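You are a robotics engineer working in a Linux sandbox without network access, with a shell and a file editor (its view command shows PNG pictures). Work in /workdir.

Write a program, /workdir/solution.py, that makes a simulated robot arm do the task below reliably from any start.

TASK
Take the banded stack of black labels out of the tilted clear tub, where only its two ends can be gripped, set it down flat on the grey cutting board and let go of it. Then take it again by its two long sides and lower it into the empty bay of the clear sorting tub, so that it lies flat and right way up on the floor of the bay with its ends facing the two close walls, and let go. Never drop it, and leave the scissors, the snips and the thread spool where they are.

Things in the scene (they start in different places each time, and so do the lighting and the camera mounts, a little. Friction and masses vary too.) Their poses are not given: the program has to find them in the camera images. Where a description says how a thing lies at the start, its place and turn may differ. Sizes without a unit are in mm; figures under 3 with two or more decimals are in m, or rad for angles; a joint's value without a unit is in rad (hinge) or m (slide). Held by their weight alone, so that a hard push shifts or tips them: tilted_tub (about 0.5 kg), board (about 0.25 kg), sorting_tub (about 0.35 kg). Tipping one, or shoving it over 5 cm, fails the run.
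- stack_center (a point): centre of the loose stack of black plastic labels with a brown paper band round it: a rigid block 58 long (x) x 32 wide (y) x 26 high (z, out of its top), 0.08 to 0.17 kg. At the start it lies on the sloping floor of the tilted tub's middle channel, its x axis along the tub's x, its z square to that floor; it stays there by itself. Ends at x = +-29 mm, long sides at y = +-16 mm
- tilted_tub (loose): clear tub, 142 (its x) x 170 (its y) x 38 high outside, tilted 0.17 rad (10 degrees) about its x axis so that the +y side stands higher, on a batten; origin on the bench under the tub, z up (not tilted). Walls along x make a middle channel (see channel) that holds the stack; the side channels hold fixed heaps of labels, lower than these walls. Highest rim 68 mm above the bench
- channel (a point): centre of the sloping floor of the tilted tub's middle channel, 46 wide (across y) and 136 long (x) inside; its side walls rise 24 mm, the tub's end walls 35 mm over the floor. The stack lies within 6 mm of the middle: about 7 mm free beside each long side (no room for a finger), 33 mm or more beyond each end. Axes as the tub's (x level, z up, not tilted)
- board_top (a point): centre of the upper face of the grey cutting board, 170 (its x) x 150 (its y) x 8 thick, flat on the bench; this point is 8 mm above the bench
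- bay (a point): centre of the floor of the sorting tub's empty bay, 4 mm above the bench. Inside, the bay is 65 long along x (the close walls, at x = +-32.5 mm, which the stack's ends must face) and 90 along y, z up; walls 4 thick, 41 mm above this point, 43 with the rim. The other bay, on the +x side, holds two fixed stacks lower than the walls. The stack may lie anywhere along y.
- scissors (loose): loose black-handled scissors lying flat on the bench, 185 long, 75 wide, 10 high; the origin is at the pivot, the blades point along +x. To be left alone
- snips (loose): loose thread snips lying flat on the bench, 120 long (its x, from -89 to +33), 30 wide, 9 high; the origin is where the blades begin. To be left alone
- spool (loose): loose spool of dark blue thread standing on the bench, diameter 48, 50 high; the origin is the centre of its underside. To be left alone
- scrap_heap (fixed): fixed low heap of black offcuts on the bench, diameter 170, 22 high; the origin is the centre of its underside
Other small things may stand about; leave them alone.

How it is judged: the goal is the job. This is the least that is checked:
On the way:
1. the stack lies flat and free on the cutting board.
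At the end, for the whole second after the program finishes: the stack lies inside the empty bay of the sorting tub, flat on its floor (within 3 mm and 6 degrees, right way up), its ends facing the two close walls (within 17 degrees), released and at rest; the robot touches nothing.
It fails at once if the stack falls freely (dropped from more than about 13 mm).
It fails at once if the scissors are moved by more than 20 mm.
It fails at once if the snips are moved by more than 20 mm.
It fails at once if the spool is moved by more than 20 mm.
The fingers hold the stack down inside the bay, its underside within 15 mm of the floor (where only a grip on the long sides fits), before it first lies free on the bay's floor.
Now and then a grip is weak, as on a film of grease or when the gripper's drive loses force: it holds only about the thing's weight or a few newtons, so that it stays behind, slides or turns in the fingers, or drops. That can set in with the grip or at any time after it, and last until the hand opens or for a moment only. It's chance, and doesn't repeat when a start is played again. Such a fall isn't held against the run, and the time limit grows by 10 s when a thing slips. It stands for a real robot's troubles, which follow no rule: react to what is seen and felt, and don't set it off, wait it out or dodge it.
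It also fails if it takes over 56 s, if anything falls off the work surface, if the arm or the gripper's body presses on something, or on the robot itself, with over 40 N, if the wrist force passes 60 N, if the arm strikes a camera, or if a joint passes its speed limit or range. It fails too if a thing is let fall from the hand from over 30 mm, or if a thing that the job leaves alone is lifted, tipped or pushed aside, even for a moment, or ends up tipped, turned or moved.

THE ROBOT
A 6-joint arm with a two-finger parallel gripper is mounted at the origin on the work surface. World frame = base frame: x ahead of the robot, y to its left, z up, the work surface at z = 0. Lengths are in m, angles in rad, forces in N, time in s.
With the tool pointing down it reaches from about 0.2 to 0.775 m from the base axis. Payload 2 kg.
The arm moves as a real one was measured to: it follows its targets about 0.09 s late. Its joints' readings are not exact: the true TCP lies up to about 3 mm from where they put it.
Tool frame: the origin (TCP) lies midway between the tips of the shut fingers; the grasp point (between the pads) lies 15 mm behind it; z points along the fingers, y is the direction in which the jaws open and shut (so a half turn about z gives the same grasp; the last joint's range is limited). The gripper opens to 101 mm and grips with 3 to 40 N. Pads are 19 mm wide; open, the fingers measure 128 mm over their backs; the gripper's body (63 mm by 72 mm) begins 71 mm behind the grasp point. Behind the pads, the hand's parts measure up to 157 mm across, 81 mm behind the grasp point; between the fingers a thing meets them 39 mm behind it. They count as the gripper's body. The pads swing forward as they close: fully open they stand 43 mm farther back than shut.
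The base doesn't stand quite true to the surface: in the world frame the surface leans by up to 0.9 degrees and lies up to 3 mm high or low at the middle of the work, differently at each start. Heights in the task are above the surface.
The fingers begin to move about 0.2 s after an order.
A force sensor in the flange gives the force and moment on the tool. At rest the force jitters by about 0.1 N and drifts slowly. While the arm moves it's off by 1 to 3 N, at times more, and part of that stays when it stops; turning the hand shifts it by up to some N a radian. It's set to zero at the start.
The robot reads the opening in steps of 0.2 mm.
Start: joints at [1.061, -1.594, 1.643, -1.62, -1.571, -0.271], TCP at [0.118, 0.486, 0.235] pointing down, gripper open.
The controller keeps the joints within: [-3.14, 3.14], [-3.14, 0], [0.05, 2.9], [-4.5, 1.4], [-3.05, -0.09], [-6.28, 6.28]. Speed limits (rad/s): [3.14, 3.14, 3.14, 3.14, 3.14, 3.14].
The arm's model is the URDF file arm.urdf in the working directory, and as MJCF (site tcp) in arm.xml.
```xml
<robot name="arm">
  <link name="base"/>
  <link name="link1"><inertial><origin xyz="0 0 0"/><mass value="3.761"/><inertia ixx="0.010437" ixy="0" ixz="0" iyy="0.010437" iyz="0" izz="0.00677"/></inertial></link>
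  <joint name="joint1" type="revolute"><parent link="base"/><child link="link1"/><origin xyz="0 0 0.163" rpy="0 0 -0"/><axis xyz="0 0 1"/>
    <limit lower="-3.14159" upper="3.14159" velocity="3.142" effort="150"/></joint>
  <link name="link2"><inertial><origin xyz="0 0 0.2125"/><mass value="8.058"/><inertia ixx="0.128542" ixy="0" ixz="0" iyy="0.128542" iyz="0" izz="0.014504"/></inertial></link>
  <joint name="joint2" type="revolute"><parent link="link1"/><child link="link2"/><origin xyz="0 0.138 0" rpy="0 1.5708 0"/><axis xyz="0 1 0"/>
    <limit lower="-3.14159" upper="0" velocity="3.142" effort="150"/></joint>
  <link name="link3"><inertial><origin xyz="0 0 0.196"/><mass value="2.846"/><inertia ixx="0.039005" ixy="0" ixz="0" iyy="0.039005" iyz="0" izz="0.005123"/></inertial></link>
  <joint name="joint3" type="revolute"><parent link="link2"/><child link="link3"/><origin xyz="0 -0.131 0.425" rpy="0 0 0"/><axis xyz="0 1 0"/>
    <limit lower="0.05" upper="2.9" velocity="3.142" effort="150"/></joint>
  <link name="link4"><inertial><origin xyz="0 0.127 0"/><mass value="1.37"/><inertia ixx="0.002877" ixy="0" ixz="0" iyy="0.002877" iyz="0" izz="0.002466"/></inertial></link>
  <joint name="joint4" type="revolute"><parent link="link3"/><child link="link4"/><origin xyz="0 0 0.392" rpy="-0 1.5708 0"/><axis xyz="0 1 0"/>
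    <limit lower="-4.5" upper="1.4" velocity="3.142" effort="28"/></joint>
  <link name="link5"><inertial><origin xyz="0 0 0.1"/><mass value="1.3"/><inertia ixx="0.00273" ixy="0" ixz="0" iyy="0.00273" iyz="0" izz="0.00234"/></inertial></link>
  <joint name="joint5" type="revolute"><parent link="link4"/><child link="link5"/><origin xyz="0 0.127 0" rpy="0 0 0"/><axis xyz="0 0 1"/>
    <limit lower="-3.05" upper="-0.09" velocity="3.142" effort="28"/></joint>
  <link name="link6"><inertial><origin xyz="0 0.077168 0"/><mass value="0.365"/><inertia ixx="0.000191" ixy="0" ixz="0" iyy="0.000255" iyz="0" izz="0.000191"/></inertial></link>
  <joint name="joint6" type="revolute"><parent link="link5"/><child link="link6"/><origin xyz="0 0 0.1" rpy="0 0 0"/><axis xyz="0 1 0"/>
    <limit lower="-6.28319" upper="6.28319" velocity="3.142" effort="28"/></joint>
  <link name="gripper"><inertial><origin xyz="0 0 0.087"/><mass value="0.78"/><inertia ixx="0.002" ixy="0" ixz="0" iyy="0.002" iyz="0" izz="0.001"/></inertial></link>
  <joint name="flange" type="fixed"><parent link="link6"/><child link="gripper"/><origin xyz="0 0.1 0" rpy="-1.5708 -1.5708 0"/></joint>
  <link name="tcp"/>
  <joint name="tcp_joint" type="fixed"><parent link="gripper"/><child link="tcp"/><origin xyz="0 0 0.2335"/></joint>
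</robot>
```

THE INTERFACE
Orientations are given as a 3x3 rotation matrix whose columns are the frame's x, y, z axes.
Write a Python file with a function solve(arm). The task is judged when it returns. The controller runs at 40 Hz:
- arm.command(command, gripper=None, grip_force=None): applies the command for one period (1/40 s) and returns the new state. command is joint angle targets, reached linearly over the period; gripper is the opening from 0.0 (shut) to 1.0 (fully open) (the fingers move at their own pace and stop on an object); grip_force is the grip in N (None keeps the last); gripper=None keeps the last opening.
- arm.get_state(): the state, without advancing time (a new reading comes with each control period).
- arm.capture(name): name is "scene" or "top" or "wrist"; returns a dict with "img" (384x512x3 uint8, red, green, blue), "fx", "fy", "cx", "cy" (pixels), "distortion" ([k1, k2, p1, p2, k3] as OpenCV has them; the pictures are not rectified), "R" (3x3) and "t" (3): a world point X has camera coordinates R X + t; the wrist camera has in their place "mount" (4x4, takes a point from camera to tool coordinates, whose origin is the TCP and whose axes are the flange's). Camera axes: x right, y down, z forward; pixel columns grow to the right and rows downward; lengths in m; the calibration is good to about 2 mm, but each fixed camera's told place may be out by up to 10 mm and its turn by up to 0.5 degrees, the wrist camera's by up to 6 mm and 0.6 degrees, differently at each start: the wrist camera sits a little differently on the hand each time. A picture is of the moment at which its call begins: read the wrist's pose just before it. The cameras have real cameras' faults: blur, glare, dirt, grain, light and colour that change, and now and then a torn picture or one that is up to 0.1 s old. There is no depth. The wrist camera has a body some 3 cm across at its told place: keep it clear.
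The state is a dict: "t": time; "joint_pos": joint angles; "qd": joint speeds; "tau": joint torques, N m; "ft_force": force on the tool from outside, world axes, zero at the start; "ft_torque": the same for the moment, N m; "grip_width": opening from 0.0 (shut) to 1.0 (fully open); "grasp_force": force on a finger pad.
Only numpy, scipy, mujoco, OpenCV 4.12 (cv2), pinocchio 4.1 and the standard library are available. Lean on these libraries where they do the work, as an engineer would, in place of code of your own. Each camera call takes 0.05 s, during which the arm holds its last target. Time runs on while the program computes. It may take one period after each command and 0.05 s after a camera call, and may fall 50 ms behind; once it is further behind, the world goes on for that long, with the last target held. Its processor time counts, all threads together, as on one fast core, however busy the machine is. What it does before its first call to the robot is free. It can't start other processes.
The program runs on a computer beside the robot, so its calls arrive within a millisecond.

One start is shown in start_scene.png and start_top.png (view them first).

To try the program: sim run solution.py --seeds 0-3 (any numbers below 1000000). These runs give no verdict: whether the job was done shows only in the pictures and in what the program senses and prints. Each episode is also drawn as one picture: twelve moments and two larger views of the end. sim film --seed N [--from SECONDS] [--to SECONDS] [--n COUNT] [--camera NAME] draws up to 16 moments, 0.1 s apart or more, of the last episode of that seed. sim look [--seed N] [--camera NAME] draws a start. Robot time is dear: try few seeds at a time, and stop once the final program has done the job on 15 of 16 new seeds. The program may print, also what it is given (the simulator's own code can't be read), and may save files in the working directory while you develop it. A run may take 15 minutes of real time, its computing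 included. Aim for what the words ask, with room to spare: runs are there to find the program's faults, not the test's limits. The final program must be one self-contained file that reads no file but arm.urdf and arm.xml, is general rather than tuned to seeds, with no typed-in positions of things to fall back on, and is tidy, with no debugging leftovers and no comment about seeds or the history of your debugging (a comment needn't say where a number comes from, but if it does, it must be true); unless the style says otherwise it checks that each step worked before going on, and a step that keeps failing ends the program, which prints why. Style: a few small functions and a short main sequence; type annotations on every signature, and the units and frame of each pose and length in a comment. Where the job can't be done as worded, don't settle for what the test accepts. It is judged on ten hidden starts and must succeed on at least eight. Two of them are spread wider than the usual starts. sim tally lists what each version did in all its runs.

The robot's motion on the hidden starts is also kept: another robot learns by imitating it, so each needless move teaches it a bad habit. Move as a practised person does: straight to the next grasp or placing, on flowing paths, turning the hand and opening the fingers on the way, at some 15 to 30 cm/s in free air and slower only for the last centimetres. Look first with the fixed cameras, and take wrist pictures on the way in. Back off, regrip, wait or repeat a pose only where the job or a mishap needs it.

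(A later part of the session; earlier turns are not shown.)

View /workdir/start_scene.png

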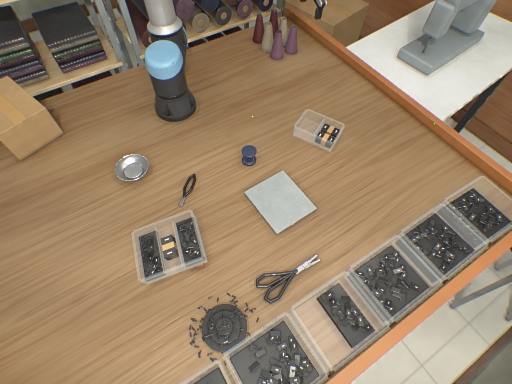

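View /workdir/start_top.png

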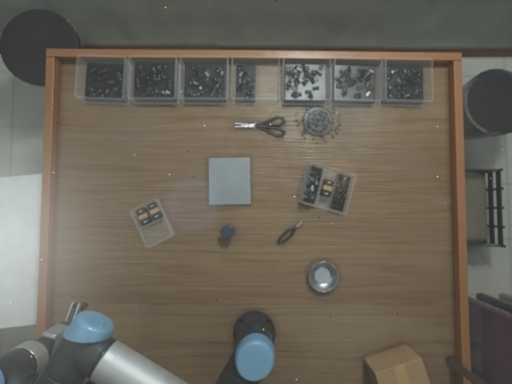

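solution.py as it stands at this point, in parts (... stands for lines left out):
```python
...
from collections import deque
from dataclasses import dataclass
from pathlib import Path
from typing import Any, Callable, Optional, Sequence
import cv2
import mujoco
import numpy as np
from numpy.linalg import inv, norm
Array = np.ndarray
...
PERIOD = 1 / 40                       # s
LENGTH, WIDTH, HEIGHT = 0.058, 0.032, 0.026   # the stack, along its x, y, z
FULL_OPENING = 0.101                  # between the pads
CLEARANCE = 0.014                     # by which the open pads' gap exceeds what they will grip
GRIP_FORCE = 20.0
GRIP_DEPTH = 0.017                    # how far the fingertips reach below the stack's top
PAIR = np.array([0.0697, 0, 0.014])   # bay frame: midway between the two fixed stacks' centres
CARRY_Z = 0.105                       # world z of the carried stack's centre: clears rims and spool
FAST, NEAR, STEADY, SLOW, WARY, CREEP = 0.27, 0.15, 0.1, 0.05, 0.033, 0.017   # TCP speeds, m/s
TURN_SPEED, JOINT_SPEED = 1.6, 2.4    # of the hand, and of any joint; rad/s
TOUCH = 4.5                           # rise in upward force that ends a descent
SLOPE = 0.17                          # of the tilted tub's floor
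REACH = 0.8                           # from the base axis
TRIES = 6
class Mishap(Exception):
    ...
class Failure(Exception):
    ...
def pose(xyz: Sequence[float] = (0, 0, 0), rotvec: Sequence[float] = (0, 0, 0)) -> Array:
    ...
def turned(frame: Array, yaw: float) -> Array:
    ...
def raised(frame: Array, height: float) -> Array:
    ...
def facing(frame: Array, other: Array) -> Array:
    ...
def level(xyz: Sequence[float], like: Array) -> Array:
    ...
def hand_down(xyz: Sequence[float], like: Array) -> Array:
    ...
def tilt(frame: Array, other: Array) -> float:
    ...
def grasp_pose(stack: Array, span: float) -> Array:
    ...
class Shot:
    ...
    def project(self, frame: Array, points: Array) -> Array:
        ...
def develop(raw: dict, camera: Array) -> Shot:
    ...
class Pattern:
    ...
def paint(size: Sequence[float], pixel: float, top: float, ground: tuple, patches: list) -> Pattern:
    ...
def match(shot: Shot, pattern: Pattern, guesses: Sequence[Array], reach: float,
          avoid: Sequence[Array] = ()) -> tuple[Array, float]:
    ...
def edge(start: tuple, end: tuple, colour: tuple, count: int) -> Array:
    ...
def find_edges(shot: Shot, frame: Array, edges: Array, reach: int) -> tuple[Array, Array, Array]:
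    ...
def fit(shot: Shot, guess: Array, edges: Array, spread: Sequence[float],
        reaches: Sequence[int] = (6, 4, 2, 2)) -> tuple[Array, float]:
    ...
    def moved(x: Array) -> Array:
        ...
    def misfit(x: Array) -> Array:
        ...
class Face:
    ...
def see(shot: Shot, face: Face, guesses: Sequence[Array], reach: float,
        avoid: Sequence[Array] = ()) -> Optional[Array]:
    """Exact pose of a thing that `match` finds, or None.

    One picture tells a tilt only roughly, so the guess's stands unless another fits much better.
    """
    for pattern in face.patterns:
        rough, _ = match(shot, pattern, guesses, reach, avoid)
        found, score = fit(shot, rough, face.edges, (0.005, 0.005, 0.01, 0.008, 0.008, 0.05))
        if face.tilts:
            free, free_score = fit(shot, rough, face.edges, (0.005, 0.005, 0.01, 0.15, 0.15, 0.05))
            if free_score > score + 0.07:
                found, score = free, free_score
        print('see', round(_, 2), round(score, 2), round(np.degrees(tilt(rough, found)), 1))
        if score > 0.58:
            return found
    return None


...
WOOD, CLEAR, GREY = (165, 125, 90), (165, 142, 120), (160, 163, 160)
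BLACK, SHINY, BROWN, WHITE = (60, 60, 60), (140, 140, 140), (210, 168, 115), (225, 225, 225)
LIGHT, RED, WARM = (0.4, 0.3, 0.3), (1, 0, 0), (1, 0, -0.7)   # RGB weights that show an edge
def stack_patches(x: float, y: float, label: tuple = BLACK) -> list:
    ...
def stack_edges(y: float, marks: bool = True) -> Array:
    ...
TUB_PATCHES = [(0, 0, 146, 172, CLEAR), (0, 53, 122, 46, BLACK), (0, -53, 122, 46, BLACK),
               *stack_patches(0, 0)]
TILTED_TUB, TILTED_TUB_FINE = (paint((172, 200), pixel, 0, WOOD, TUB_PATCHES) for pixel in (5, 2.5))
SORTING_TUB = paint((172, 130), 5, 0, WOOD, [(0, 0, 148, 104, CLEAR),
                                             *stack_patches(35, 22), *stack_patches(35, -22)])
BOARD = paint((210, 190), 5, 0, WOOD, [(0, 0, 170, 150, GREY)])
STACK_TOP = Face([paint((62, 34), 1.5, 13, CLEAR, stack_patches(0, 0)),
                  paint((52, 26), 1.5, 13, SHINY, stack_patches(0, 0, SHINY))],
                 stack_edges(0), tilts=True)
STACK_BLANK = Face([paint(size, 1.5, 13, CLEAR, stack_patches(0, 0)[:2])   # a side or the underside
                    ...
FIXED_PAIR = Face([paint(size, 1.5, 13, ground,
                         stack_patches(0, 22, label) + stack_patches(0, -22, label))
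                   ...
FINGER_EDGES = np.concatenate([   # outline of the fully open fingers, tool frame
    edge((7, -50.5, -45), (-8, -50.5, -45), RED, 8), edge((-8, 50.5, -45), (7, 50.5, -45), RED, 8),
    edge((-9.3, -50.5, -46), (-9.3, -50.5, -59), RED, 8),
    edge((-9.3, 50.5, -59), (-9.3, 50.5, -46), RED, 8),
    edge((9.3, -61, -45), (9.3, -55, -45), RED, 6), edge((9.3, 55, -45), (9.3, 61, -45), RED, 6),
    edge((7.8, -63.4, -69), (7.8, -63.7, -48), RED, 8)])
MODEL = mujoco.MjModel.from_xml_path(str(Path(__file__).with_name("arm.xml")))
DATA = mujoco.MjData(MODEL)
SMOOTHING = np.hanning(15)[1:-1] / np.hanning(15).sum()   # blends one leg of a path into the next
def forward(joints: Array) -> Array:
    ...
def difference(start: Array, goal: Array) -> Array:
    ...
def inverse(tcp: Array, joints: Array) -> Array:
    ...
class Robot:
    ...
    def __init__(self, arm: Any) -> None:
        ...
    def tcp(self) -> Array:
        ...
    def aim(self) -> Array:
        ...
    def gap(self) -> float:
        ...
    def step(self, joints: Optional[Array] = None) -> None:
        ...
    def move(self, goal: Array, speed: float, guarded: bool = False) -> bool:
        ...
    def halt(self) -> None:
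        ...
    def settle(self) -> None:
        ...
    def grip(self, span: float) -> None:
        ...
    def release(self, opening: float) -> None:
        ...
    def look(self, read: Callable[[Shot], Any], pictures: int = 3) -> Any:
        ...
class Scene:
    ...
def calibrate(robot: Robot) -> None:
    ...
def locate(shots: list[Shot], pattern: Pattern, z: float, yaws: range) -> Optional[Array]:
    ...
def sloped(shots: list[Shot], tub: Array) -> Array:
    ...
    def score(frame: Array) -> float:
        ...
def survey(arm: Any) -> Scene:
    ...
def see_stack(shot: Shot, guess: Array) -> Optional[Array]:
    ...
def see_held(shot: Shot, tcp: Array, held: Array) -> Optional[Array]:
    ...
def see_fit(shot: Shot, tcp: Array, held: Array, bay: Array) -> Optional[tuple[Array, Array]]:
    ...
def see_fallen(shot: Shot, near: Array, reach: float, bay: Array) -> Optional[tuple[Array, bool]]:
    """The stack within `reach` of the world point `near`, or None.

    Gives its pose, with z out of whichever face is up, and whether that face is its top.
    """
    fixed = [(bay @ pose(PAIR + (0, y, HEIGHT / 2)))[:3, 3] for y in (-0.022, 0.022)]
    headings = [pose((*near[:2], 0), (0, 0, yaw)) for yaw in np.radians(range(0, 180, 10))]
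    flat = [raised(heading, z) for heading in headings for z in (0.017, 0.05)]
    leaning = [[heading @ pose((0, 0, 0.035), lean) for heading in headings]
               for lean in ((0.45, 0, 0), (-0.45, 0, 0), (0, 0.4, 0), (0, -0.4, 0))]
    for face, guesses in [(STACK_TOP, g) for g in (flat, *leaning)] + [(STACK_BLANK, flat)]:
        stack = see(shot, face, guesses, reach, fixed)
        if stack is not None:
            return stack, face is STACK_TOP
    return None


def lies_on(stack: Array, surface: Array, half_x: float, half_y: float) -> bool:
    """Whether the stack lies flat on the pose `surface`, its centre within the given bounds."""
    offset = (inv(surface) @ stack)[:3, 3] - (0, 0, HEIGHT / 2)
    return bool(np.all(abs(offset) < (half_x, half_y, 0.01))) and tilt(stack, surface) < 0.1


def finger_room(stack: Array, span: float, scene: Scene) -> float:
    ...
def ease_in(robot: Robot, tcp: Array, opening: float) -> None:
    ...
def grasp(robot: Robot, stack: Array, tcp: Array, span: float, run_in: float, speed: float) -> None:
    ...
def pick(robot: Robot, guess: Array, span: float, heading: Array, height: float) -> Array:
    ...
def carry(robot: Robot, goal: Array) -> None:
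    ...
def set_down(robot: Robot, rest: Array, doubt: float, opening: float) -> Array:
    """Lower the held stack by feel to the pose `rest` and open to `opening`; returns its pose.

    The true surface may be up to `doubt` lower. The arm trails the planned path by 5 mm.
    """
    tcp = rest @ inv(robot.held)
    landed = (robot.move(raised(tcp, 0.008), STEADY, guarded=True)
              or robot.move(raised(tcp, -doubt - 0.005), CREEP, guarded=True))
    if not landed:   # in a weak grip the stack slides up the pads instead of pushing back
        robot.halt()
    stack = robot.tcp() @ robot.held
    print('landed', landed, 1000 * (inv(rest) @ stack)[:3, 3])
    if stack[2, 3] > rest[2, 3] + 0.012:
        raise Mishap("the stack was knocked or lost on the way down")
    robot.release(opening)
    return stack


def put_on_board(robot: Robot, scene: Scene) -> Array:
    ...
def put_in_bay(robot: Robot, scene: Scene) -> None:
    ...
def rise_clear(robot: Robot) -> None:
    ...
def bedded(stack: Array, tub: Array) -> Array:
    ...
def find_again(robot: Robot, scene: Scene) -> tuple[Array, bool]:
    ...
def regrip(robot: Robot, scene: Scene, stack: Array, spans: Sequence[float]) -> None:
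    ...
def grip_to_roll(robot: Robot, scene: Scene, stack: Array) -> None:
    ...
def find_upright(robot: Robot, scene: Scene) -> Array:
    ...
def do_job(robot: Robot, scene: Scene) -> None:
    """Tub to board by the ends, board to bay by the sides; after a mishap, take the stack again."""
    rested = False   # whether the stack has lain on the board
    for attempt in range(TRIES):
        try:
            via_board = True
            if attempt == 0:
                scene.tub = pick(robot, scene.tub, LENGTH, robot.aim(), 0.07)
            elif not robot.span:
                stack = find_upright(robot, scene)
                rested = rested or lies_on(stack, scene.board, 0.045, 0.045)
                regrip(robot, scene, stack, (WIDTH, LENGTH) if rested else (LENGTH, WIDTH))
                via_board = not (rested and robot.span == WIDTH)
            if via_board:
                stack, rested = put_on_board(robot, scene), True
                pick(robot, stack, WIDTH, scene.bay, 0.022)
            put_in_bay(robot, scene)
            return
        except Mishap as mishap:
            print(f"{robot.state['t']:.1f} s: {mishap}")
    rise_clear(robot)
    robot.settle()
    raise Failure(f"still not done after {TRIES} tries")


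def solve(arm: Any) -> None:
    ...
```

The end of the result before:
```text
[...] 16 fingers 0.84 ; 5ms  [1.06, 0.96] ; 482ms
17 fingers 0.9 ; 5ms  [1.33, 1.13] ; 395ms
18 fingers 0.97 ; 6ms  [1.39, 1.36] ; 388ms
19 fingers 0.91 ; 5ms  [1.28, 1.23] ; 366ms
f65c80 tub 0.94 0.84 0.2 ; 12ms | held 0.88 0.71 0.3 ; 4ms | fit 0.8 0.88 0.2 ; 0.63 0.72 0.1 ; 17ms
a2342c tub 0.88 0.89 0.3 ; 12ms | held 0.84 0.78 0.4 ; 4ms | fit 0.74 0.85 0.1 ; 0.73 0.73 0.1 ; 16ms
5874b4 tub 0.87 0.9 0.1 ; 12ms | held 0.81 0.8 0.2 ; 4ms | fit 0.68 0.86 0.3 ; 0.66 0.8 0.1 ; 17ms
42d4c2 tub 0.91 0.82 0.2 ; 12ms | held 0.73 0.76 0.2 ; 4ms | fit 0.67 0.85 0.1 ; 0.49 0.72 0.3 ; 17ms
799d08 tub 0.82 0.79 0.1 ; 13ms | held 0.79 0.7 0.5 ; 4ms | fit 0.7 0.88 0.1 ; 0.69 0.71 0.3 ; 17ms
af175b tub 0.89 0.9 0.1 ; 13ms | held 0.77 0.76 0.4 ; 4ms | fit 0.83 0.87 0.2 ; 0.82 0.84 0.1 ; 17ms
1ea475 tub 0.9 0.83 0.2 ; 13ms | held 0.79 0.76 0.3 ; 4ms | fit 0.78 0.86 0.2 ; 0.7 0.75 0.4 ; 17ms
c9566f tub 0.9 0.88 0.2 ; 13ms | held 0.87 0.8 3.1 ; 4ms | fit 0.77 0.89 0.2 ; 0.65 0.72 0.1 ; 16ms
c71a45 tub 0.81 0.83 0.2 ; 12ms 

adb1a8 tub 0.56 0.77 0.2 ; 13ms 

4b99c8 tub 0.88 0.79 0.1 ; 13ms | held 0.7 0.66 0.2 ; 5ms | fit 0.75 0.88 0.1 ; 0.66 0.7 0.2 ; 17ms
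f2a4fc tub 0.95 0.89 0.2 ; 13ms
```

```bash
cd /workdir; python - <<'E'
import re
s=open('solution.py').read()
def rep(a,b):
    global s
    assert s.count(a)==1,a
    s=s.replace(a,b)
s=re.sub(r"^ *print\('.*\n","",s,flags=re.M)
rep('''        avoid: Sequence[Array] = ()) -> Optional[Array]:
    """Exact pose of a thing that `match` finds, or None.
''','''        avoid: Sequence[Array] = (), least: float = 0.57) -> Optional[Array]:
    """Exact pose of the thing that `match` finds, or None if its edges agree less than `least`.
''')
rep("if score > 0.58:","if score > least:")
rep("see(shot, face, guesses, reach, fixed)","see(shot, face, guesses, reach, fixed, least=0.62)")
rep("(half_x, half_y, 0.01)","(half_x, half_y, 0.015)")
rep("rest[2, 3] + 0.012","rest[2, 3] + doubt + 0.006")
rep('''                stack, rested = put_on_board(robot, scene), True
                pick(robot, stack, WIDTH, scene.bay, 0.022)
''','''                stack = pick(robot, put_on_board(robot, scene), WIDTH, scene.bay, 0.022)
                if not lies_on(stack, scene.board, 0.045, 0.045):
                    raise Mishap("the stack did not lie flat on the board")
                rested = True
''')
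open('solution.py','w').write(s)
E
cat solution.py; awk 'length>100' solution.py; wc -l solution.py
```

```text
"""Move the stack of labels from the tilted tub, by way of the board, into the sorting tub.

Lengths are in m, angles in rad and forces in N unless a comment says otherwise. A pose is a
4x4 matrix from a thing's frame to the world (base) frame unless a comment names another.
The stack's frame is at its centre: x along it, z out of its top.
"""
from collections import deque
from dataclasses import dataclass
from pathlib import Path
from typing import Any, Callable, Optional, Sequence

import cv2
import mujoco
import numpy as np
from numpy.linalg import inv, norm

Array = np.ndarray
cv2.setNumThreads(1)

PERIOD = 1 / 40                       # s
LENGTH, WIDTH, HEIGHT = 0.058, 0.032, 0.026   # the stack, along its x, y, z
FULL_OPENING = 0.101                  # between the pads
CLEARANCE = 0.014                     # by which the open pads' gap exceeds what they will grip
GRIP_FORCE = 20.0
GRIP_DEPTH = 0.017                    # how far the fingertips reach below the stack's top
PAIR = np.array([0.0697, 0, 0.014])   # bay frame: midway between the two fixed stacks' centres
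CARRY_Z = 0.105                       # world z of the carried stack's centre: clears rims and spool
FAST, NEAR, STEADY, SLOW, WARY, CREEP = 0.27, 0.15, 0.1, 0.05, 0.033, 0.017   # TCP speeds, m/s
TURN_SPEED, JOINT_SPEED = 1.6, 2.4    # of the hand, and of any joint; rad/s
TOUCH = 4.5                           # rise in upward force that ends a descent
SLOPE = 0.17                          # of the tilted tub's floor
REACH = 0.8                           # from the base axis
TRIES = 6


class Mishap(Exception):
    """A step went wrong in a way that taking the stack again may mend."""


class Failure(Exception):
    """The job cannot go on."""


# ---------------------------------------------------------------- poses

def pose(xyz: Sequence[float] = (0, 0, 0), rotvec: Sequence[float] = (0, 0, 0)) -> Array:
    """Pose from a position and a rotation vector, both in the parent frame."""
    out = np.eye(4)
    out[:3, :3] = cv2.Rodrigues(np.array(rotvec, float))[0]
    out[:3, 3] = xyz
    return out


def turned(frame: Array, yaw: float) -> Array:
    """`frame` turned about its own z axis."""
    return frame @ pose(rotvec=(0, 0, yaw))


def raised(frame: Array, height: float) -> Array:
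    """`frame` shifted along the world's z axis."""
    return pose((0, 0, height)) @ frame


def facing(frame: Array, other: Array) -> Array:
    """`frame` or its half turn about z, whichever has its x axis nearer to that of `other`."""
    return frame if frame[:3, 0] @ other[:3, 0] >= 0 else turned(frame, np.pi)


def level(xyz: Sequence[float], like: Array) -> Array:
    """Upright pose at the world point `xyz`, with the heading of `like`."""
    return pose(xyz, (0, 0, np.arctan2(like[1, 0], like[0, 0])))


def hand_down(xyz: Sequence[float], like: Array) -> Array:
    """TCP pose pointing straight down at the world point `xyz`, with the heading of `like`."""
    return level(xyz, like) @ pose(rotvec=(np.pi, 0, 0))


def tilt(frame: Array, other: Array) -> float:
    """Angle between the z axes of two poses."""
    return float(np.arccos(np.clip(frame[:3, 2] @ other[:3, 2], -1, 1)))


def grasp_pose(stack: Array, span: float) -> Array:
    """TCP pose that grips `stack` across `span` (LENGTH: by its ends, WIDTH: by its sides)."""
    setback = 0.055 * (1 - np.sqrt(1 - (0.058 + span / 0.11) ** 2))   # pads swing on a 55 mm arc
    hand = stack @ pose((0, 0, HEIGHT / 2 - GRIP_DEPTH - setback), (np.pi, 0, 0))
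    return turned(hand, -np.pi / 2) if span == LENGTH else hand


# ---------------------------------------------------------------- pictures

@dataclass
class Shot:
    """A picture freed of distortion."""
    image: Array    # RGB, float
    lens: Array     # 3x3 camera matrix, pixels
    camera: Array   # camera pose

    def project(self, frame: Array, points: Array) -> Array:
        """Pixels of `points`, which are given in `frame`."""
        matrix = self.lens @ (inv(self.camera) @ frame)[:3]
        rays = points @ matrix[:, :3].T + matrix[:, 3]
        return rays[:, :2] / rays[:, 2:]


def develop(raw: dict, camera: Array) -> Shot:
    """Shot from what `arm.capture` returned and the camera's pose."""
    lens = np.array([[raw["fx"], 0, raw["cx"]], [0, raw["fy"], raw["cy"]], [0, 0, 1]])
    maps = cv2.initUndistortRectifyMap(lens, np.array(raw["distortion"]), None, lens,
                                       raw["img"].shape[1::-1], cv2.CV_32FC1)
    image = cv2.remap(raw["img"], *maps, cv2.INTER_LINEAR, borderMode=cv2.BORDER_REPLICATE)
    return Shot(cv2.GaussianBlur(image.astype(np.float32), (0, 0), 0.7), lens, camera)


@dataclass
class Pattern:
    """A thing's look from above, centred on its frame."""
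    image: Array    # RGB; columns along x, rows along y
    pixel: float    # m per pixel
    top: float      # z of the painted plane in the thing's frame


def paint(size: Sequence[float], pixel: float, top: float, ground: tuple, patches: list) -> Pattern:
    """Pattern from rectangles (x, y, length, width, colour); all in the thing's frame, in mm."""
    x, y = np.meshgrid(*[np.arange(-(s // 2 // pixel), s // 2 // pixel + 1) * pixel for s in size])
    image = np.zeros((*x.shape, 3)) + ground
    for px, py, length, width, colour in patches:
        cover = (np.clip((length / 2 - abs(x - px)) / pixel + 0.5, 0, 1)
                 * np.clip((width / 2 - abs(y - py)) / pixel + 0.5, 0, 1))
        image += cover[..., None] * (colour - image)
    return Pattern(image.astype(np.float32), pixel / 1000, top / 1000)


def match(shot: Shot, pattern: Pattern, guesses: Sequence[Array], reach: float,
          avoid: Sequence[Array] = ()) -> tuple[Array, float]:
    """Best pose within `reach` along x and y of one of `guesses`, and its correlation.

    Places beyond the arm's reach, or seen within 30 mm of the world points `avoid`, don't count.
    """
    n, step = round(reach / pattern.pixel), pattern.pixel
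    cols, rows = (s + 2 * n for s in pattern.image.shape[1::-1])
    grid = np.array([[step, 0, -(cols // 2) * step], [0, step, -(rows // 2) * step],
                     [0, 0, pattern.top], [0, 0, 1]])
    found = []
    for guess in guesses:
        warp = shot.lens @ (inv(shot.camera) @ guess)[:3] @ grid
        view = cv2.warpPerspective(shot.image, warp, (cols, rows), borderMode=cv2.BORDER_REPLICATE,
                                   flags=cv2.INTER_LINEAR | cv2.WARP_INVERSE_MAP)
        scores = cv2.matchTemplate(view, pattern.image, cv2.TM_CCOEFF_NORMED)
        allowed = np.zeros(scores.shape, np.uint8)
        base = inv(guess)[:2, 3] / step + n
        cv2.circle(allowed, base.round().astype(int).tolist(), round(REACH / step), 1, cv2.FILLED)
        for point in avoid:
            spot = inv(warp) @ [*shot.project(np.eye(4), point[None])[0], 1]
            spot = spot[:2] / spot[2] - (cols // 2 - n, rows // 2 - n)
            cv2.circle(allowed, spot.round().astype(int).tolist(), round(0.03 / step), 0, cv2.FILLED)
        _, score, _, (col, row) = cv2.minMaxLoc(scores, allowed)
        found.append((guess @ pose(((col - n) * step, (row - n) * step, 0)), score))
    return max(found, key=lambda item: item[1])


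def edge(start: tuple, end: tuple, colour: tuple, count: int) -> Array:
    """Samples (point, direction, RGB weights) of an edge with its bright side on the left.

    `start` and `end` are in the thing's frame, in mm; the samples are in m.
    """
    a, b = np.array(start) / 1000, np.array(end) / 1000
    return np.array([[a + s * (b - a), (b - a) / norm(b - a), colour]
                     for s in np.linspace(0.12, 0.88, count)])


def find_edges(shot: Shot, frame: Array, edges: Array, reach: int) -> tuple[Array, Array, Array]:
    """Strongest step within `reach` pixels of each sample: its pixel, its normal, and if clear."""
    pixels = shot.project(frame, edges[:, 0])
    along = shot.project(frame, edges[:, 0] + 1e-3 * edges[:, 1]) - pixels
    normals = along[:, ::-1] * (1, -1) / norm(along, axis=1, keepdims=True)
    offsets = np.arange(-reach - 1, reach + 1.1, 0.5)
    probes = (pixels[:, None] + offsets[:, None] * normals[:, None]).astype(np.float32)
    colours = cv2.remap(shot.image, probes, None, cv2.INTER_CUBIC, borderMode=cv2.BORDER_REPLICATE)
    profile = np.einsum("nsc,nc->ns", colours, edges[:, 2])
    slope = profile[:, 2:] - profile[:, :-2]
    best = slope[:, 1:-1].argmax(axis=1) + 1
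    before, peak, after = (slope[np.arange(len(edges)), best + k] for k in (-1, 0, 1))
    shift = offsets[best + 1] + 0.25 * (before - after) / np.minimum(before - 2 * peak + after, -1e-6)
    clear = (peak > max(3, 0.2 * np.percentile(peak, 85))) & (peak >= np.maximum(before, after))
    return pixels + shift[:, None] * normals, normals, clear


def fit(shot: Shot, guess: Array, edges: Array, spread: Sequence[float],
        reaches: Sequence[int] = (6, 4, 2, 2)) -> tuple[Array, float]:
    """Pose that lays `edges` on the picture's edges, and how well they agree, from 0 to 1.

    `spread` is how far off `guess` may be: x, y, z and the turns about them, in its own frame.
    The seventh unknown is how far bright areas bleed into dark ones, in pixels.
    """
    scale = np.array([*spread, 0.3])

    def moved(x: Array) -> Array:
        return guess @ pose(*(x * scale)[:6].reshape(2, 3))

    def misfit(x: Array) -> Array:
        gap = pixels - shot.project(moved(x), edges[:, 0])
        return (gap * normals).sum(axis=1) + x[6] * scale[6]

    x = np.zeros(7)
    for reach in reaches:
        pixels, normals, clear = find_edges(shot, moved(x), edges, reach)
        in_view = ((pixels > 2) & (pixels < np.array(shot.image.shape[1::-1]) - 3)).all(axis=1)
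        error, step = misfit(x), np.zeros(7)
        jacobian = np.array([misfit(x + d) - error for d in 0.01 * np.eye(7)]).T / 0.01
        for tolerance in reach * np.geomspace(1, 0.2, 8):
            weights = 4 * (clear & in_view) / (1 + ((error + jacobian @ step) / tolerance) ** 2)
            weighted = jacobian.T * weights
            step = -np.linalg.solve(weighted @ jacobian + np.eye(7), weighted @ error + x)
        x += step
    agreement = (clear & in_view) / (1 + (misfit(x) / 0.7) ** 2)
    return moved(x), agreement.sum() / max(in_view.sum(), len(edges) / 2)


@dataclass
class Face:
    """The upper face of a thing, as the wrist camera sees it."""
    patterns: list[Pattern]   # tried in turn
    edges: Array
    tilts: bool = False       # whether its tilt is to be measured


def see(shot: Shot, face: Face, guesses: Sequence[Array], reach: float,
        avoid: Sequence[Array] = (), least: float = 0.57) -> Optional[Array]:
    """Exact pose of the thing that `match` finds, or None if its edges agree less than `least`.

    One picture tells a tilt only roughly, so the guess's stands unless another fits much better.
    """
    for pattern in face.patterns:
        rough, _ = match(shot, pattern, guesses, reach, avoid)
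        found, score = fit(shot, rough, face.edges, (0.005, 0.005, 0.01, 0.008, 0.008, 0.05))
        if face.tilts:
            free, free_score = fit(shot, rough, face.edges, (0.005, 0.005, 0.01, 0.15, 0.15, 0.05))
            if free_score > score + 0.07:
                found, score = free, free_score
        if score > least:
            return found
    return None


# ---------------------------------------------------------------- what things look like (mm)

WOOD, CLEAR, GREY = (165, 125, 90), (165, 142, 120), (160, 163, 160)
BLACK, SHINY, BROWN, WHITE = (60, 60, 60), (140, 140, 140), (210, 168, 115), (225, 225, 225)
LIGHT, RED, WARM = (0.4, 0.3, 0.3), (1, 0, 0), (1, 0, -0.7)   # RGB weights that show an edge


def stack_patches(x: float, y: float, label: tuple = BLACK) -> list:
    """The top of a stack centred at (x, y), mm: the label, the band, then two white marks."""
    return [(x, y, 58, 32, label), (x, y, 16, 32, BROWN),
            (x - 20, y, 3.2, 12, WHITE), (x + 20, y, 3.2, 12, WHITE)]


def stack_edges(y: float, marks: bool = True) -> Array:
    """Edges on the top of a stack centred at (0, y, 0), mm: band, outline and marks."""
    lines = []
    for s in (-1, 1):
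        lines += [edge((8.1 * s, y - 16 * s, 13.4), (8.1 * s, y + 16 * s, 13.4), WARM, 8),
                  edge((28.7 * s, y + 15 * s, 13), (28.7 * s, y - 15 * s, 13), RED, 4)]
        lines += [edge((x + 9 * s, y - 15.6 * s, 13), (x - 9 * s, y - 15.6 * s, 13), RED, 2)
                  for x in (-19, 19)]
        if marks:
            corners = [(20 * s + dx, y + dy, 13)
                       for dx, dy in ((-1.6, -6.1), (1.6, -6.1), (1.6, 6.1), (-1.6, 6.1))]
            lines += [edge(corners[k - 1], corners[k], LIGHT, 3 if k % 2 else 5) for k in range(4)]
    return np.concatenate(lines)


TUB_PATCHES = [(0, 0, 146, 172, CLEAR), (0, 53, 122, 46, BLACK), (0, -53, 122, 46, BLACK),
               *stack_patches(0, 0)]
TILTED_TUB, TILTED_TUB_FINE = (paint((172, 200), pixel, 0, WOOD, TUB_PATCHES) for pixel in (5, 2.5))
SORTING_TUB = paint((172, 130), 5, 0, WOOD, [(0, 0, 148, 104, CLEAR),
                                             *stack_patches(35, 22), *stack_patches(35, -22)])
BOARD = paint((210, 190), 5, 0, WOOD, [(0, 0, 170, 150, GREY)])
STACK_TOP = Face([paint((62, 34), 1.5, 13, CLEAR, stack_patches(0, 0)),
                  paint((52, 26), 1.5, 13, SHINY, stack_patches(0, 0, SHINY))],
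                 stack_edges(0), tilts=True)
STACK_BLANK = Face([paint(size, 1.5, 13, CLEAR, stack_patches(0, 0)[:2])   # a side or the underside
                    for size in ((66, 40), (62, 28))], stack_edges(0, marks=False))
FIXED_PAIR = Face([paint(size, 1.5, 13, ground,
                         stack_patches(0, 22, label) + stack_patches(0, -22, label))
                   for size, ground, label in (((66, 84), CLEAR, BLACK), ((52, 70), SHINY, SHINY))],
                  np.concatenate([stack_edges(22), stack_edges(-22)]))
FINGER_EDGES = np.concatenate([   # outline of the fully open fingers, tool frame
    edge((7, -50.5, -45), (-8, -50.5, -45), RED, 8), edge((-8, 50.5, -45), (7, 50.5, -45), RED, 8),
    edge((-9.3, -50.5, -46), (-9.3, -50.5, -59), RED, 8),
    edge((-9.3, 50.5, -59), (-9.3, 50.5, -46), RED, 8),
    edge((9.3, -61, -45), (9.3, -55, -45), RED, 6), edge((9.3, 55, -45), (9.3, 61, -45), RED, 6),
    edge((7.8, -63.4, -69), (7.8, -63.7, -48), RED, 8)])


# ---------------------------------------------------------------- the robot

MODEL = mujoco.MjModel.from_xml_path(str(Path(__file__).with_name("arm.xml")))
DATA = mujoco.MjData(MODEL)
SMOOTHING = np.hanning(15)[1:-1] / np.hanning(15).sum()   # blends one leg of a path into the next


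def forward(joints: Array) -> Array:
    """TCP pose at the given joint angles."""
    DATA.qpos[:] = joints
    mujoco.mj_kinematics(MODEL, DATA)
    tcp = pose(DATA.site("tcp").xpos)
    tcp[:3, :3] = DATA.site("tcp").xmat.reshape(3, 3)
    return tcp


def difference(start: Array, goal: Array) -> Array:
    """Shift and rotation vector, world axes, from one pose to another."""
< truncated lines 316-445 >
...           (0.003, 0.003, 0.003, 0.004, 0.004, 0.004), (22, 22, 10, 4, 2))
        if score > 0.6:
            robot.mount = inv(hand) @ told
            return
    print("the fingers' outline is unclear: using the told camera mount")
    robot.mount = told


def locate(shots: list[Shot], pattern: Pattern, z: float, yaws: range) -> Optional[Array]:
    """Upright pose at world height `z` where both fixed cameras show `pattern`, or None.

    `yaws` are the headings to try, in degrees.
    """
    everywhere = [pose((REACH / 2, 0, z), (0, 0, yaw)) for yaw in np.radians(yaws)]
    found = []
    for shot in shots:
        rough, _ = match(shot, pattern, everywhere, 0.52)
        nearby = [turned(rough, a) for a in np.radians(range(-9, 10, 3))]
        (top, top_score), (side, side_score) = (match(s, pattern, nearby, 0.03) for s in shots)
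        found.append((top_score + side_score, pose((side - top)[:3, 3] / 3) @ top))
        if top_score + side_score > 1.1:
            break
    score, best = max(found, key=lambda item: item[0])
    return best if score > 0.75 else None


def sloped(shots: list[Shot], tub: Array) -> Array:
    """The tilted tub's upright pose `tub`, sloped the way that fits the fixed cameras better."""
    def score(frame: Array) -> float:
        nearby = [turned(frame, a) for a in np.radians((-3, 0, 3))]
        return sum(match(shot, TILTED_TUB_FINE, nearby, 0.025)[1] for shot in shots)

    return max((tub @ pose(rotvec=(s, 0, 0)) for s in (SLOPE, -SLOPE)), key=score)


def survey(arm: Any) -> Scene:
    """Rough poses of the tubs and the board, from the fixed cameras."""
    for _ in range(3):
        shots = []
        for raw in (arm.capture("top"), arm.capture("scene")):
            view = pose(raw["t"])
            view[:3, :3] = raw["R"]
            shots.append(develop(raw, inv(view)))
        tilted = locate(shots, TILTED_TUB, 0.04, range(-90, 90, 12))
        sorting = locate(shots, SORTING_TUB, 0.03, range(-180, 180, 12))
        board = locate(shots, BOARD, 0.008, range(-90, 90, 18))
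        if tilted is not None and sorting is not None and board is not None:
            return Scene(raised(sloped(shots, tilted), -0.008), board,
                         sorting @ pose((-0.0345, 0, -0.026)))
    raise Failure("the fixed cameras do not show both tubs and the board")


def see_stack(shot: Shot, guess: Array) -> Optional[Array]:
    """Pose of the stack lying near the pose `guess`, or None."""
    return see(shot, STACK_TOP, [turned(guess, a) for a in np.radians(range(-15, 16, 5))], 0.035)


def see_held(shot: Shot, tcp: Array, held: Array) -> Optional[Array]:
    """Pose in the tool frame of the stack, last known at `held` in that frame, or None."""
    for swings in ((0,), (-0.6, -0.4, -0.2, 0.2, 0.4, 0.6)):   # about the axis through the pads
        guesses = [tcp @ pose(held[:3, 3], (0, a, 0)) @ pose(-held[:3, 3]) @ held for a in swings]
        stack = see(shot, STACK_TOP, guesses, 0.015)
        if stack is not None:
            return inv(tcp) @ stack
    return None


def see_fit(shot: Shot, tcp: Array, held: Array, bay: Array) -> Optional[tuple[Array, Array]]:
    """Better values of `held` (tool frame) and `bay`, or None.

    The bay is told by the two fixed stacks beside it. Both poses come from one picture, so
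    that errors of the camera's mount and of the joints cancel.
    """
    guesses = [turned(bay @ pose(PAIR), a) for a in np.radians(range(-12, 13, 4))]
    pair, stack = see(shot, FIXED_PAIR, guesses, 0.03), see_held(shot, tcp, held)
    return None if pair is None or stack is None else (stack, pair @ pose(-PAIR))


def see_fallen(shot: Shot, near: Array, reach: float, bay: Array) -> Optional[tuple[Array, bool]]:
    """The stack within `reach` of the world point `near`, or None.

    Gives its pose, with z out of whichever face is up, and whether that face is its top.
    """
    fixed = [(bay @ pose(PAIR + (0, y, HEIGHT / 2)))[:3, 3] for y in (-0.022, 0.022)]
    headings = [pose((*near[:2], 0), (0, 0, yaw)) for yaw in np.radians(range(0, 180, 10))]
    flat = [raised(heading, z) for heading in headings for z in (0.017, 0.05)]
    leaning = [[heading @ pose((0, 0, 0.035), lean) for heading in headings]
               for lean in ((0.45, 0, 0), (-0.45, 0, 0), (0, 0.4, 0), (0, -0.4, 0))]
    for face, guesses in [(STACK_TOP, g) for g in (flat, *leaning)] + [(STACK_BLANK, flat)]:
        stack = see(shot, face, guesses, reach, fixed, least=0.62)
        if stack is not None:
            return stack, face is STACK_TOP
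    return None


def lies_on(stack: Array, surface: Array, half_x: float, half_y: float) -> bool:
    """Whether the stack lies flat on the pose `surface`, its centre within the given bounds."""
    offset = (inv(surface) @ stack)[:3, 3] - (0, 0, HEIGHT / 2)
    return bool(np.all(abs(offset) < (half_x, half_y, 0.015))) and tilt(stack, surface) < 0.1


def finger_room(stack: Array, span: float, scene: Scene) -> float:
    """How far outside both tubs the fingers would stand to grip across `span`, from 0 to 25 mm."""
    fingers = [grasp_pose(stack, span) @ (0, side * (span / 2 + 0.014), 0, 1) for side in (-1, 1)]
    tubs = ((scene.tub, (0.075, 0.089)), (scene.bay @ pose((0.0345, 0, 0)), (0.075, 0.053)))
    room = min(max(abs(inv(tub) @ finger)[:2] - half) for tub, half in tubs for finger in fingers)
    return float(np.clip(room, 0, 0.025))


# ---------------------------------------------------------------- the steps

def ease_in(robot: Robot, tcp: Array, opening: float) -> None:
    """Go to the TCP pose `tcp`, sinking straight through the last 2 cm for a sharp picture."""
    robot.move(raised(tcp, 0.02), FAST)
    robot.opening = opening
    robot.move(tcp, SLOW)


def grasp(robot: Robot, stack: Array, tcp: Array, span: float, run_in: float, speed: float) -> None:
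    """Grip the stack, at the pose `stack`, across `span` with the TCP at the pose `tcp`.

    The last `run_in` of the way is along the fingers, at `speed`.
    """
    robot.move(tcp @ pose((0, 0, -run_in)), NEAR)
    if (robot.move(tcp @ pose((0, 0, -0.006)), speed, guarded=True)
            or robot.move(tcp, min(speed, SLOW), guarded=True)):
        raise Mishap("the fingers met something on the way down")
    robot.grip(span)
    robot.held = inv(tcp) @ stack


def pick(robot: Robot, guess: Array, span: float, heading: Array, height: float) -> Array:
    """Grip the stack near the pose `guess` across `span`, looking from `height` above the grip.

    The hand's x axis points like that of the pose `heading`. Returns the stack's pose as seen.
    """
    view = facing(grasp_pose(guess, span), heading) @ pose((0, 0, -height))
    ease_in(robot, view, span + CLEARANCE)
    stack = robot.look(lambda shot: see_stack(shot, guess), 2)
    if stack is None:
        raise Mishap("the stack is not where it was expected")
    grasp(robot, stack, facing(grasp_pose(stack, span), view), span, 0.6 * height, STEADY)
    return stack


def carry(robot: Robot, goal: Array) -> None:
    """Lift the held stack and take it in an arc to the pose `goal`."""
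    robot.move(robot.aim() @ pose((0, 0, -0.035)), NEAR)
    start = robot.aim() @ robot.held
    way = (goal - start)[:3, 3] * (1, 1, 0)
    corner = way * 0.03 / max(norm(way), 0.1)
    for frame, shift in ((start, corner), (goal, -corner)):
        via = pose(shift + (0, 0, CARRY_Z - frame[2, 3])) @ frame
        robot.move(via @ inv(robot.held), FAST)
    ease_in(robot, goal @ inv(robot.held), 0.0)


def set_down(robot: Robot, rest: Array, doubt: float, opening: float) -> Array:
    """Lower the held stack by feel to the pose `rest` and open to `opening`; returns its pose.

    The true surface may be up to `doubt` lower. The arm trails the planned path by 5 mm.
    """
    tcp = rest @ inv(robot.held)
    landed = (robot.move(raised(tcp, 0.008), STEADY, guarded=True)
              or robot.move(raised(tcp, -doubt - 0.005), CREEP, guarded=True))
    if not landed:   # in a weak grip the stack slides up the pads instead of pushing back
        robot.halt()
    stack = robot.tcp() @ robot.held
    if stack[2, 3] > rest[2, 3] + doubt + 0.006:
        raise Mishap("the stack was knocked or lost on the way down")
    robot.release(opening)
    return stack


def put_on_board(robot: Robot, scene: Scene) -> Array:
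    """Set the stack down on the board, in line with the bay, and let go; returns its pose."""
    rest = level(scene.board[:3, 3] + (0, 0, HEIGHT / 2), scene.bay)
    rest = facing(rest, robot.aim() @ robot.held)
    carry(robot, raised(rest, 0.022))
    held = robot.look(lambda shot: see_held(shot, robot.tcp(), robot.held), 1)
    if held is not None:
        robot.held = held
    stack = set_down(robot, rest, 0.009, LENGTH + 0.02)
    robot.move(raised(robot.aim(), 0.015), NEAR)
    return stack


def put_in_bay(robot: Robot, scene: Scene) -> None:
    """Lower the stack onto the bay's floor, let go, and check from above how it lies."""
    carry(robot, facing(scene.bay @ pose((0.012, 0, 0.083)), robot.aim() @ robot.held))
    seen = robot.look(lambda shot: see_fit(shot, robot.tcp(), robot.held, scene.bay))
    if seen is None:
        raise Mishap("the wrist camera does not show both the stack and the bay")
    robot.held, scene.bay = seen
    if tilt(robot.aim() @ robot.held, scene.bay) > 0.35:
        raise Mishap("the stack has turned too far in the fingers to fit the bay")
    rest = facing(scene.bay @ pose((0, 0, HEIGHT / 2)), robot.aim() @ robot.held)
    robot.move(raised(rest, 0.054) @ inv(robot.held), NEAR)
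    set_down(robot, rest, 0.004, WIDTH + 0.012)
    robot.move(raised(robot.aim(), 0.07), NEAR)
    robot.settle()
    stack = robot.look(lambda shot: see_stack(shot, rest))
    if stack is None or not lies_on(stack, scene.bay, 0.007, 0.03):
        raise Mishap("the stack does not lie flat in the bay")


# ---------------------------------------------------------------- after a mishap

def rise_clear(robot: Robot) -> None:
    """Take the hand straight up until it is above the rims."""
    robot.move(raised(robot.aim(), max(0, 0.09 - robot.aim()[2, 3])), NEAR)


def bedded(stack: Array, tub: Array) -> Array:
    """The pose `stack`, laid on the channel's floor if it is in the channel of the pose `tub`."""
    x, y, z = (inv(tub) @ stack)[:3, 3]
    if abs(x) < 0.04 and abs(y) < 0.012 and abs(z) < 0.016 and tilt(stack, tub) < 0.3:
        return tub @ level((x, y, 0), inv(tub) @ stack)
    return stack


def find_again(robot: Robot, scene: Scene) -> tuple[Array, bool]:
    """Look for the stack from above where it was lost; returns its pose and if its top is up."""
    near, tcp = robot.tcp()[:3, 3], robot.aim()
    rise_clear(robot)
    robot.opening = LENGTH + CLEARANCE
    for z, reach in ((0.14, 0.08), (0.22, 0.13)):
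        robot.move(hand_down((*near[:2], z), tcp), FAST)
        robot.settle()
        seen = robot.look(lambda shot: see_fallen(shot, near, reach, scene.bay), 1)
        if seen is not None:
            return bedded(seen[0], scene.tub), seen[1]
    raise Failure("the stack is nowhere to be seen")


def regrip(robot: Robot, scene: Scene, stack: Array, spans: Sequence[float]) -> None:
    """Grip the stack, at the pose `stack`, across the first of `spans` that has most room."""
    in_bay = lies_on(stack, scene.bay, 0.007, 0.035)
    if in_bay and not lies_on(stack, scene.bay, 0.007, 0.01):
        raise Failure("the stack fell flat into the bay, too near a wall to be taken again")
    span = max(spans, key=lambda s: finger_room(stack, s, scene))
    robot.opening = span + (CLEARANCE / 2 if in_bay else CLEARANCE)
    tcp = facing(grasp_pose(stack, span), scene.bay if span == WIDTH else robot.aim())
    grasp(robot, stack, tcp, span, 0.045, WARY)


def grip_to_roll(robot: Robot, scene: Scene, stack: Array) -> None:
    """Grip a stack lying wrong way up on the board so that setting it down rolls it a quarter turn.

    It always rolls the same way, and the camera dips on the side of the lower tub.
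    """
    way = (scene.bay - stack)[:2, 3]
    to_bay = pose(rotvec=(0, 0, np.arctan2(way[1], way[0])))
    stack = facing(stack, turned(to_bay, np.pi / 2))
    if robot.aim()[:3, 0] @ to_bay[:3, 0] < 0:   # a half turn: go the way that unwinds again later
        robot.move(hand_down(robot.aim()[:3, 3], scene.bay), FAST)
    tcp = grasp_pose(stack @ pose(rotvec=(np.pi / 4, 0, 0)), LENGTH) @ pose((0, 0, -0.004))
    grasp(robot, stack @ pose(rotvec=(np.pi / 2, 0, 0)), facing(tcp, to_bay), LENGTH, 0.03, WARY)


def find_upright(robot: Robot, scene: Scene) -> Array:
    """Find the stack again, and right it on the board if it has tumbled; returns its pose."""
    for _ in range(5):
        stack, upright = find_again(robot, scene)
        if upright:
            return stack
        if lies_on(stack, scene.board, 0.025, 0.025):
            grip_to_roll(robot, scene, stack)
        else:
            regrip(robot, scene, stack, (LENGTH,))
        put_on_board(robot, scene)
    raise Failure("the stack will not come right way up")


# ---------------------------------------------------------------- the job

def do_job(robot: Robot, scene: Scene) -> None:
    """Tub to board by the ends, board to bay by the sides; after a mishap, take the stack again."""
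    rested = False   # whether the stack has lain on the board
    for attempt in range(TRIES):
        try:
            via_board = True
            if attempt == 0:
                scene.tub = pick(robot, scene.tub, LENGTH, robot.aim(), 0.07)
            elif not robot.span:
                stack = find_upright(robot, scene)
                rested = rested or lies_on(stack, scene.board, 0.045, 0.045)
                regrip(robot, scene, stack, (WIDTH, LENGTH) if rested else (LENGTH, WIDTH))
                via_board = not (rested and robot.span == WIDTH)
            if via_board:
                stack = pick(robot, put_on_board(robot, scene), WIDTH, scene.bay, 0.022)
                if not lies_on(stack, scene.board, 0.045, 0.045):
                    raise Mishap("the stack did not lie flat on the board")
                rested = True
            put_in_bay(robot, scene)
            return
        except Mishap as mishap:
            print(f"{robot.state['t']:.1f} s: {mishap}")
    rise_clear(robot)
    robot.settle()
    raise Failure(f"still not done after {TRIES} tries")


def solve(arm: Any) -> None:
    """Look, do the job, and say how it ended."""
    robot = Robot(arm)
    try:
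        scene = survey(arm)
        calibrate(robot)
        do_job(robot, scene)
        print("done: the stack lies flat in the bay")
    except Failure as failure:
        print(f"stopped: {failure}")
            cv2.circle(allowed, spot.round().astype(int).tolist(), round(0.03 / step), 0, cv2.FILLED)
    shift = offsets[best + 1] + 0.25 * (before - after) / np.minimum(before - 2 * peak + after, -1e-6)
757 solution.py
```

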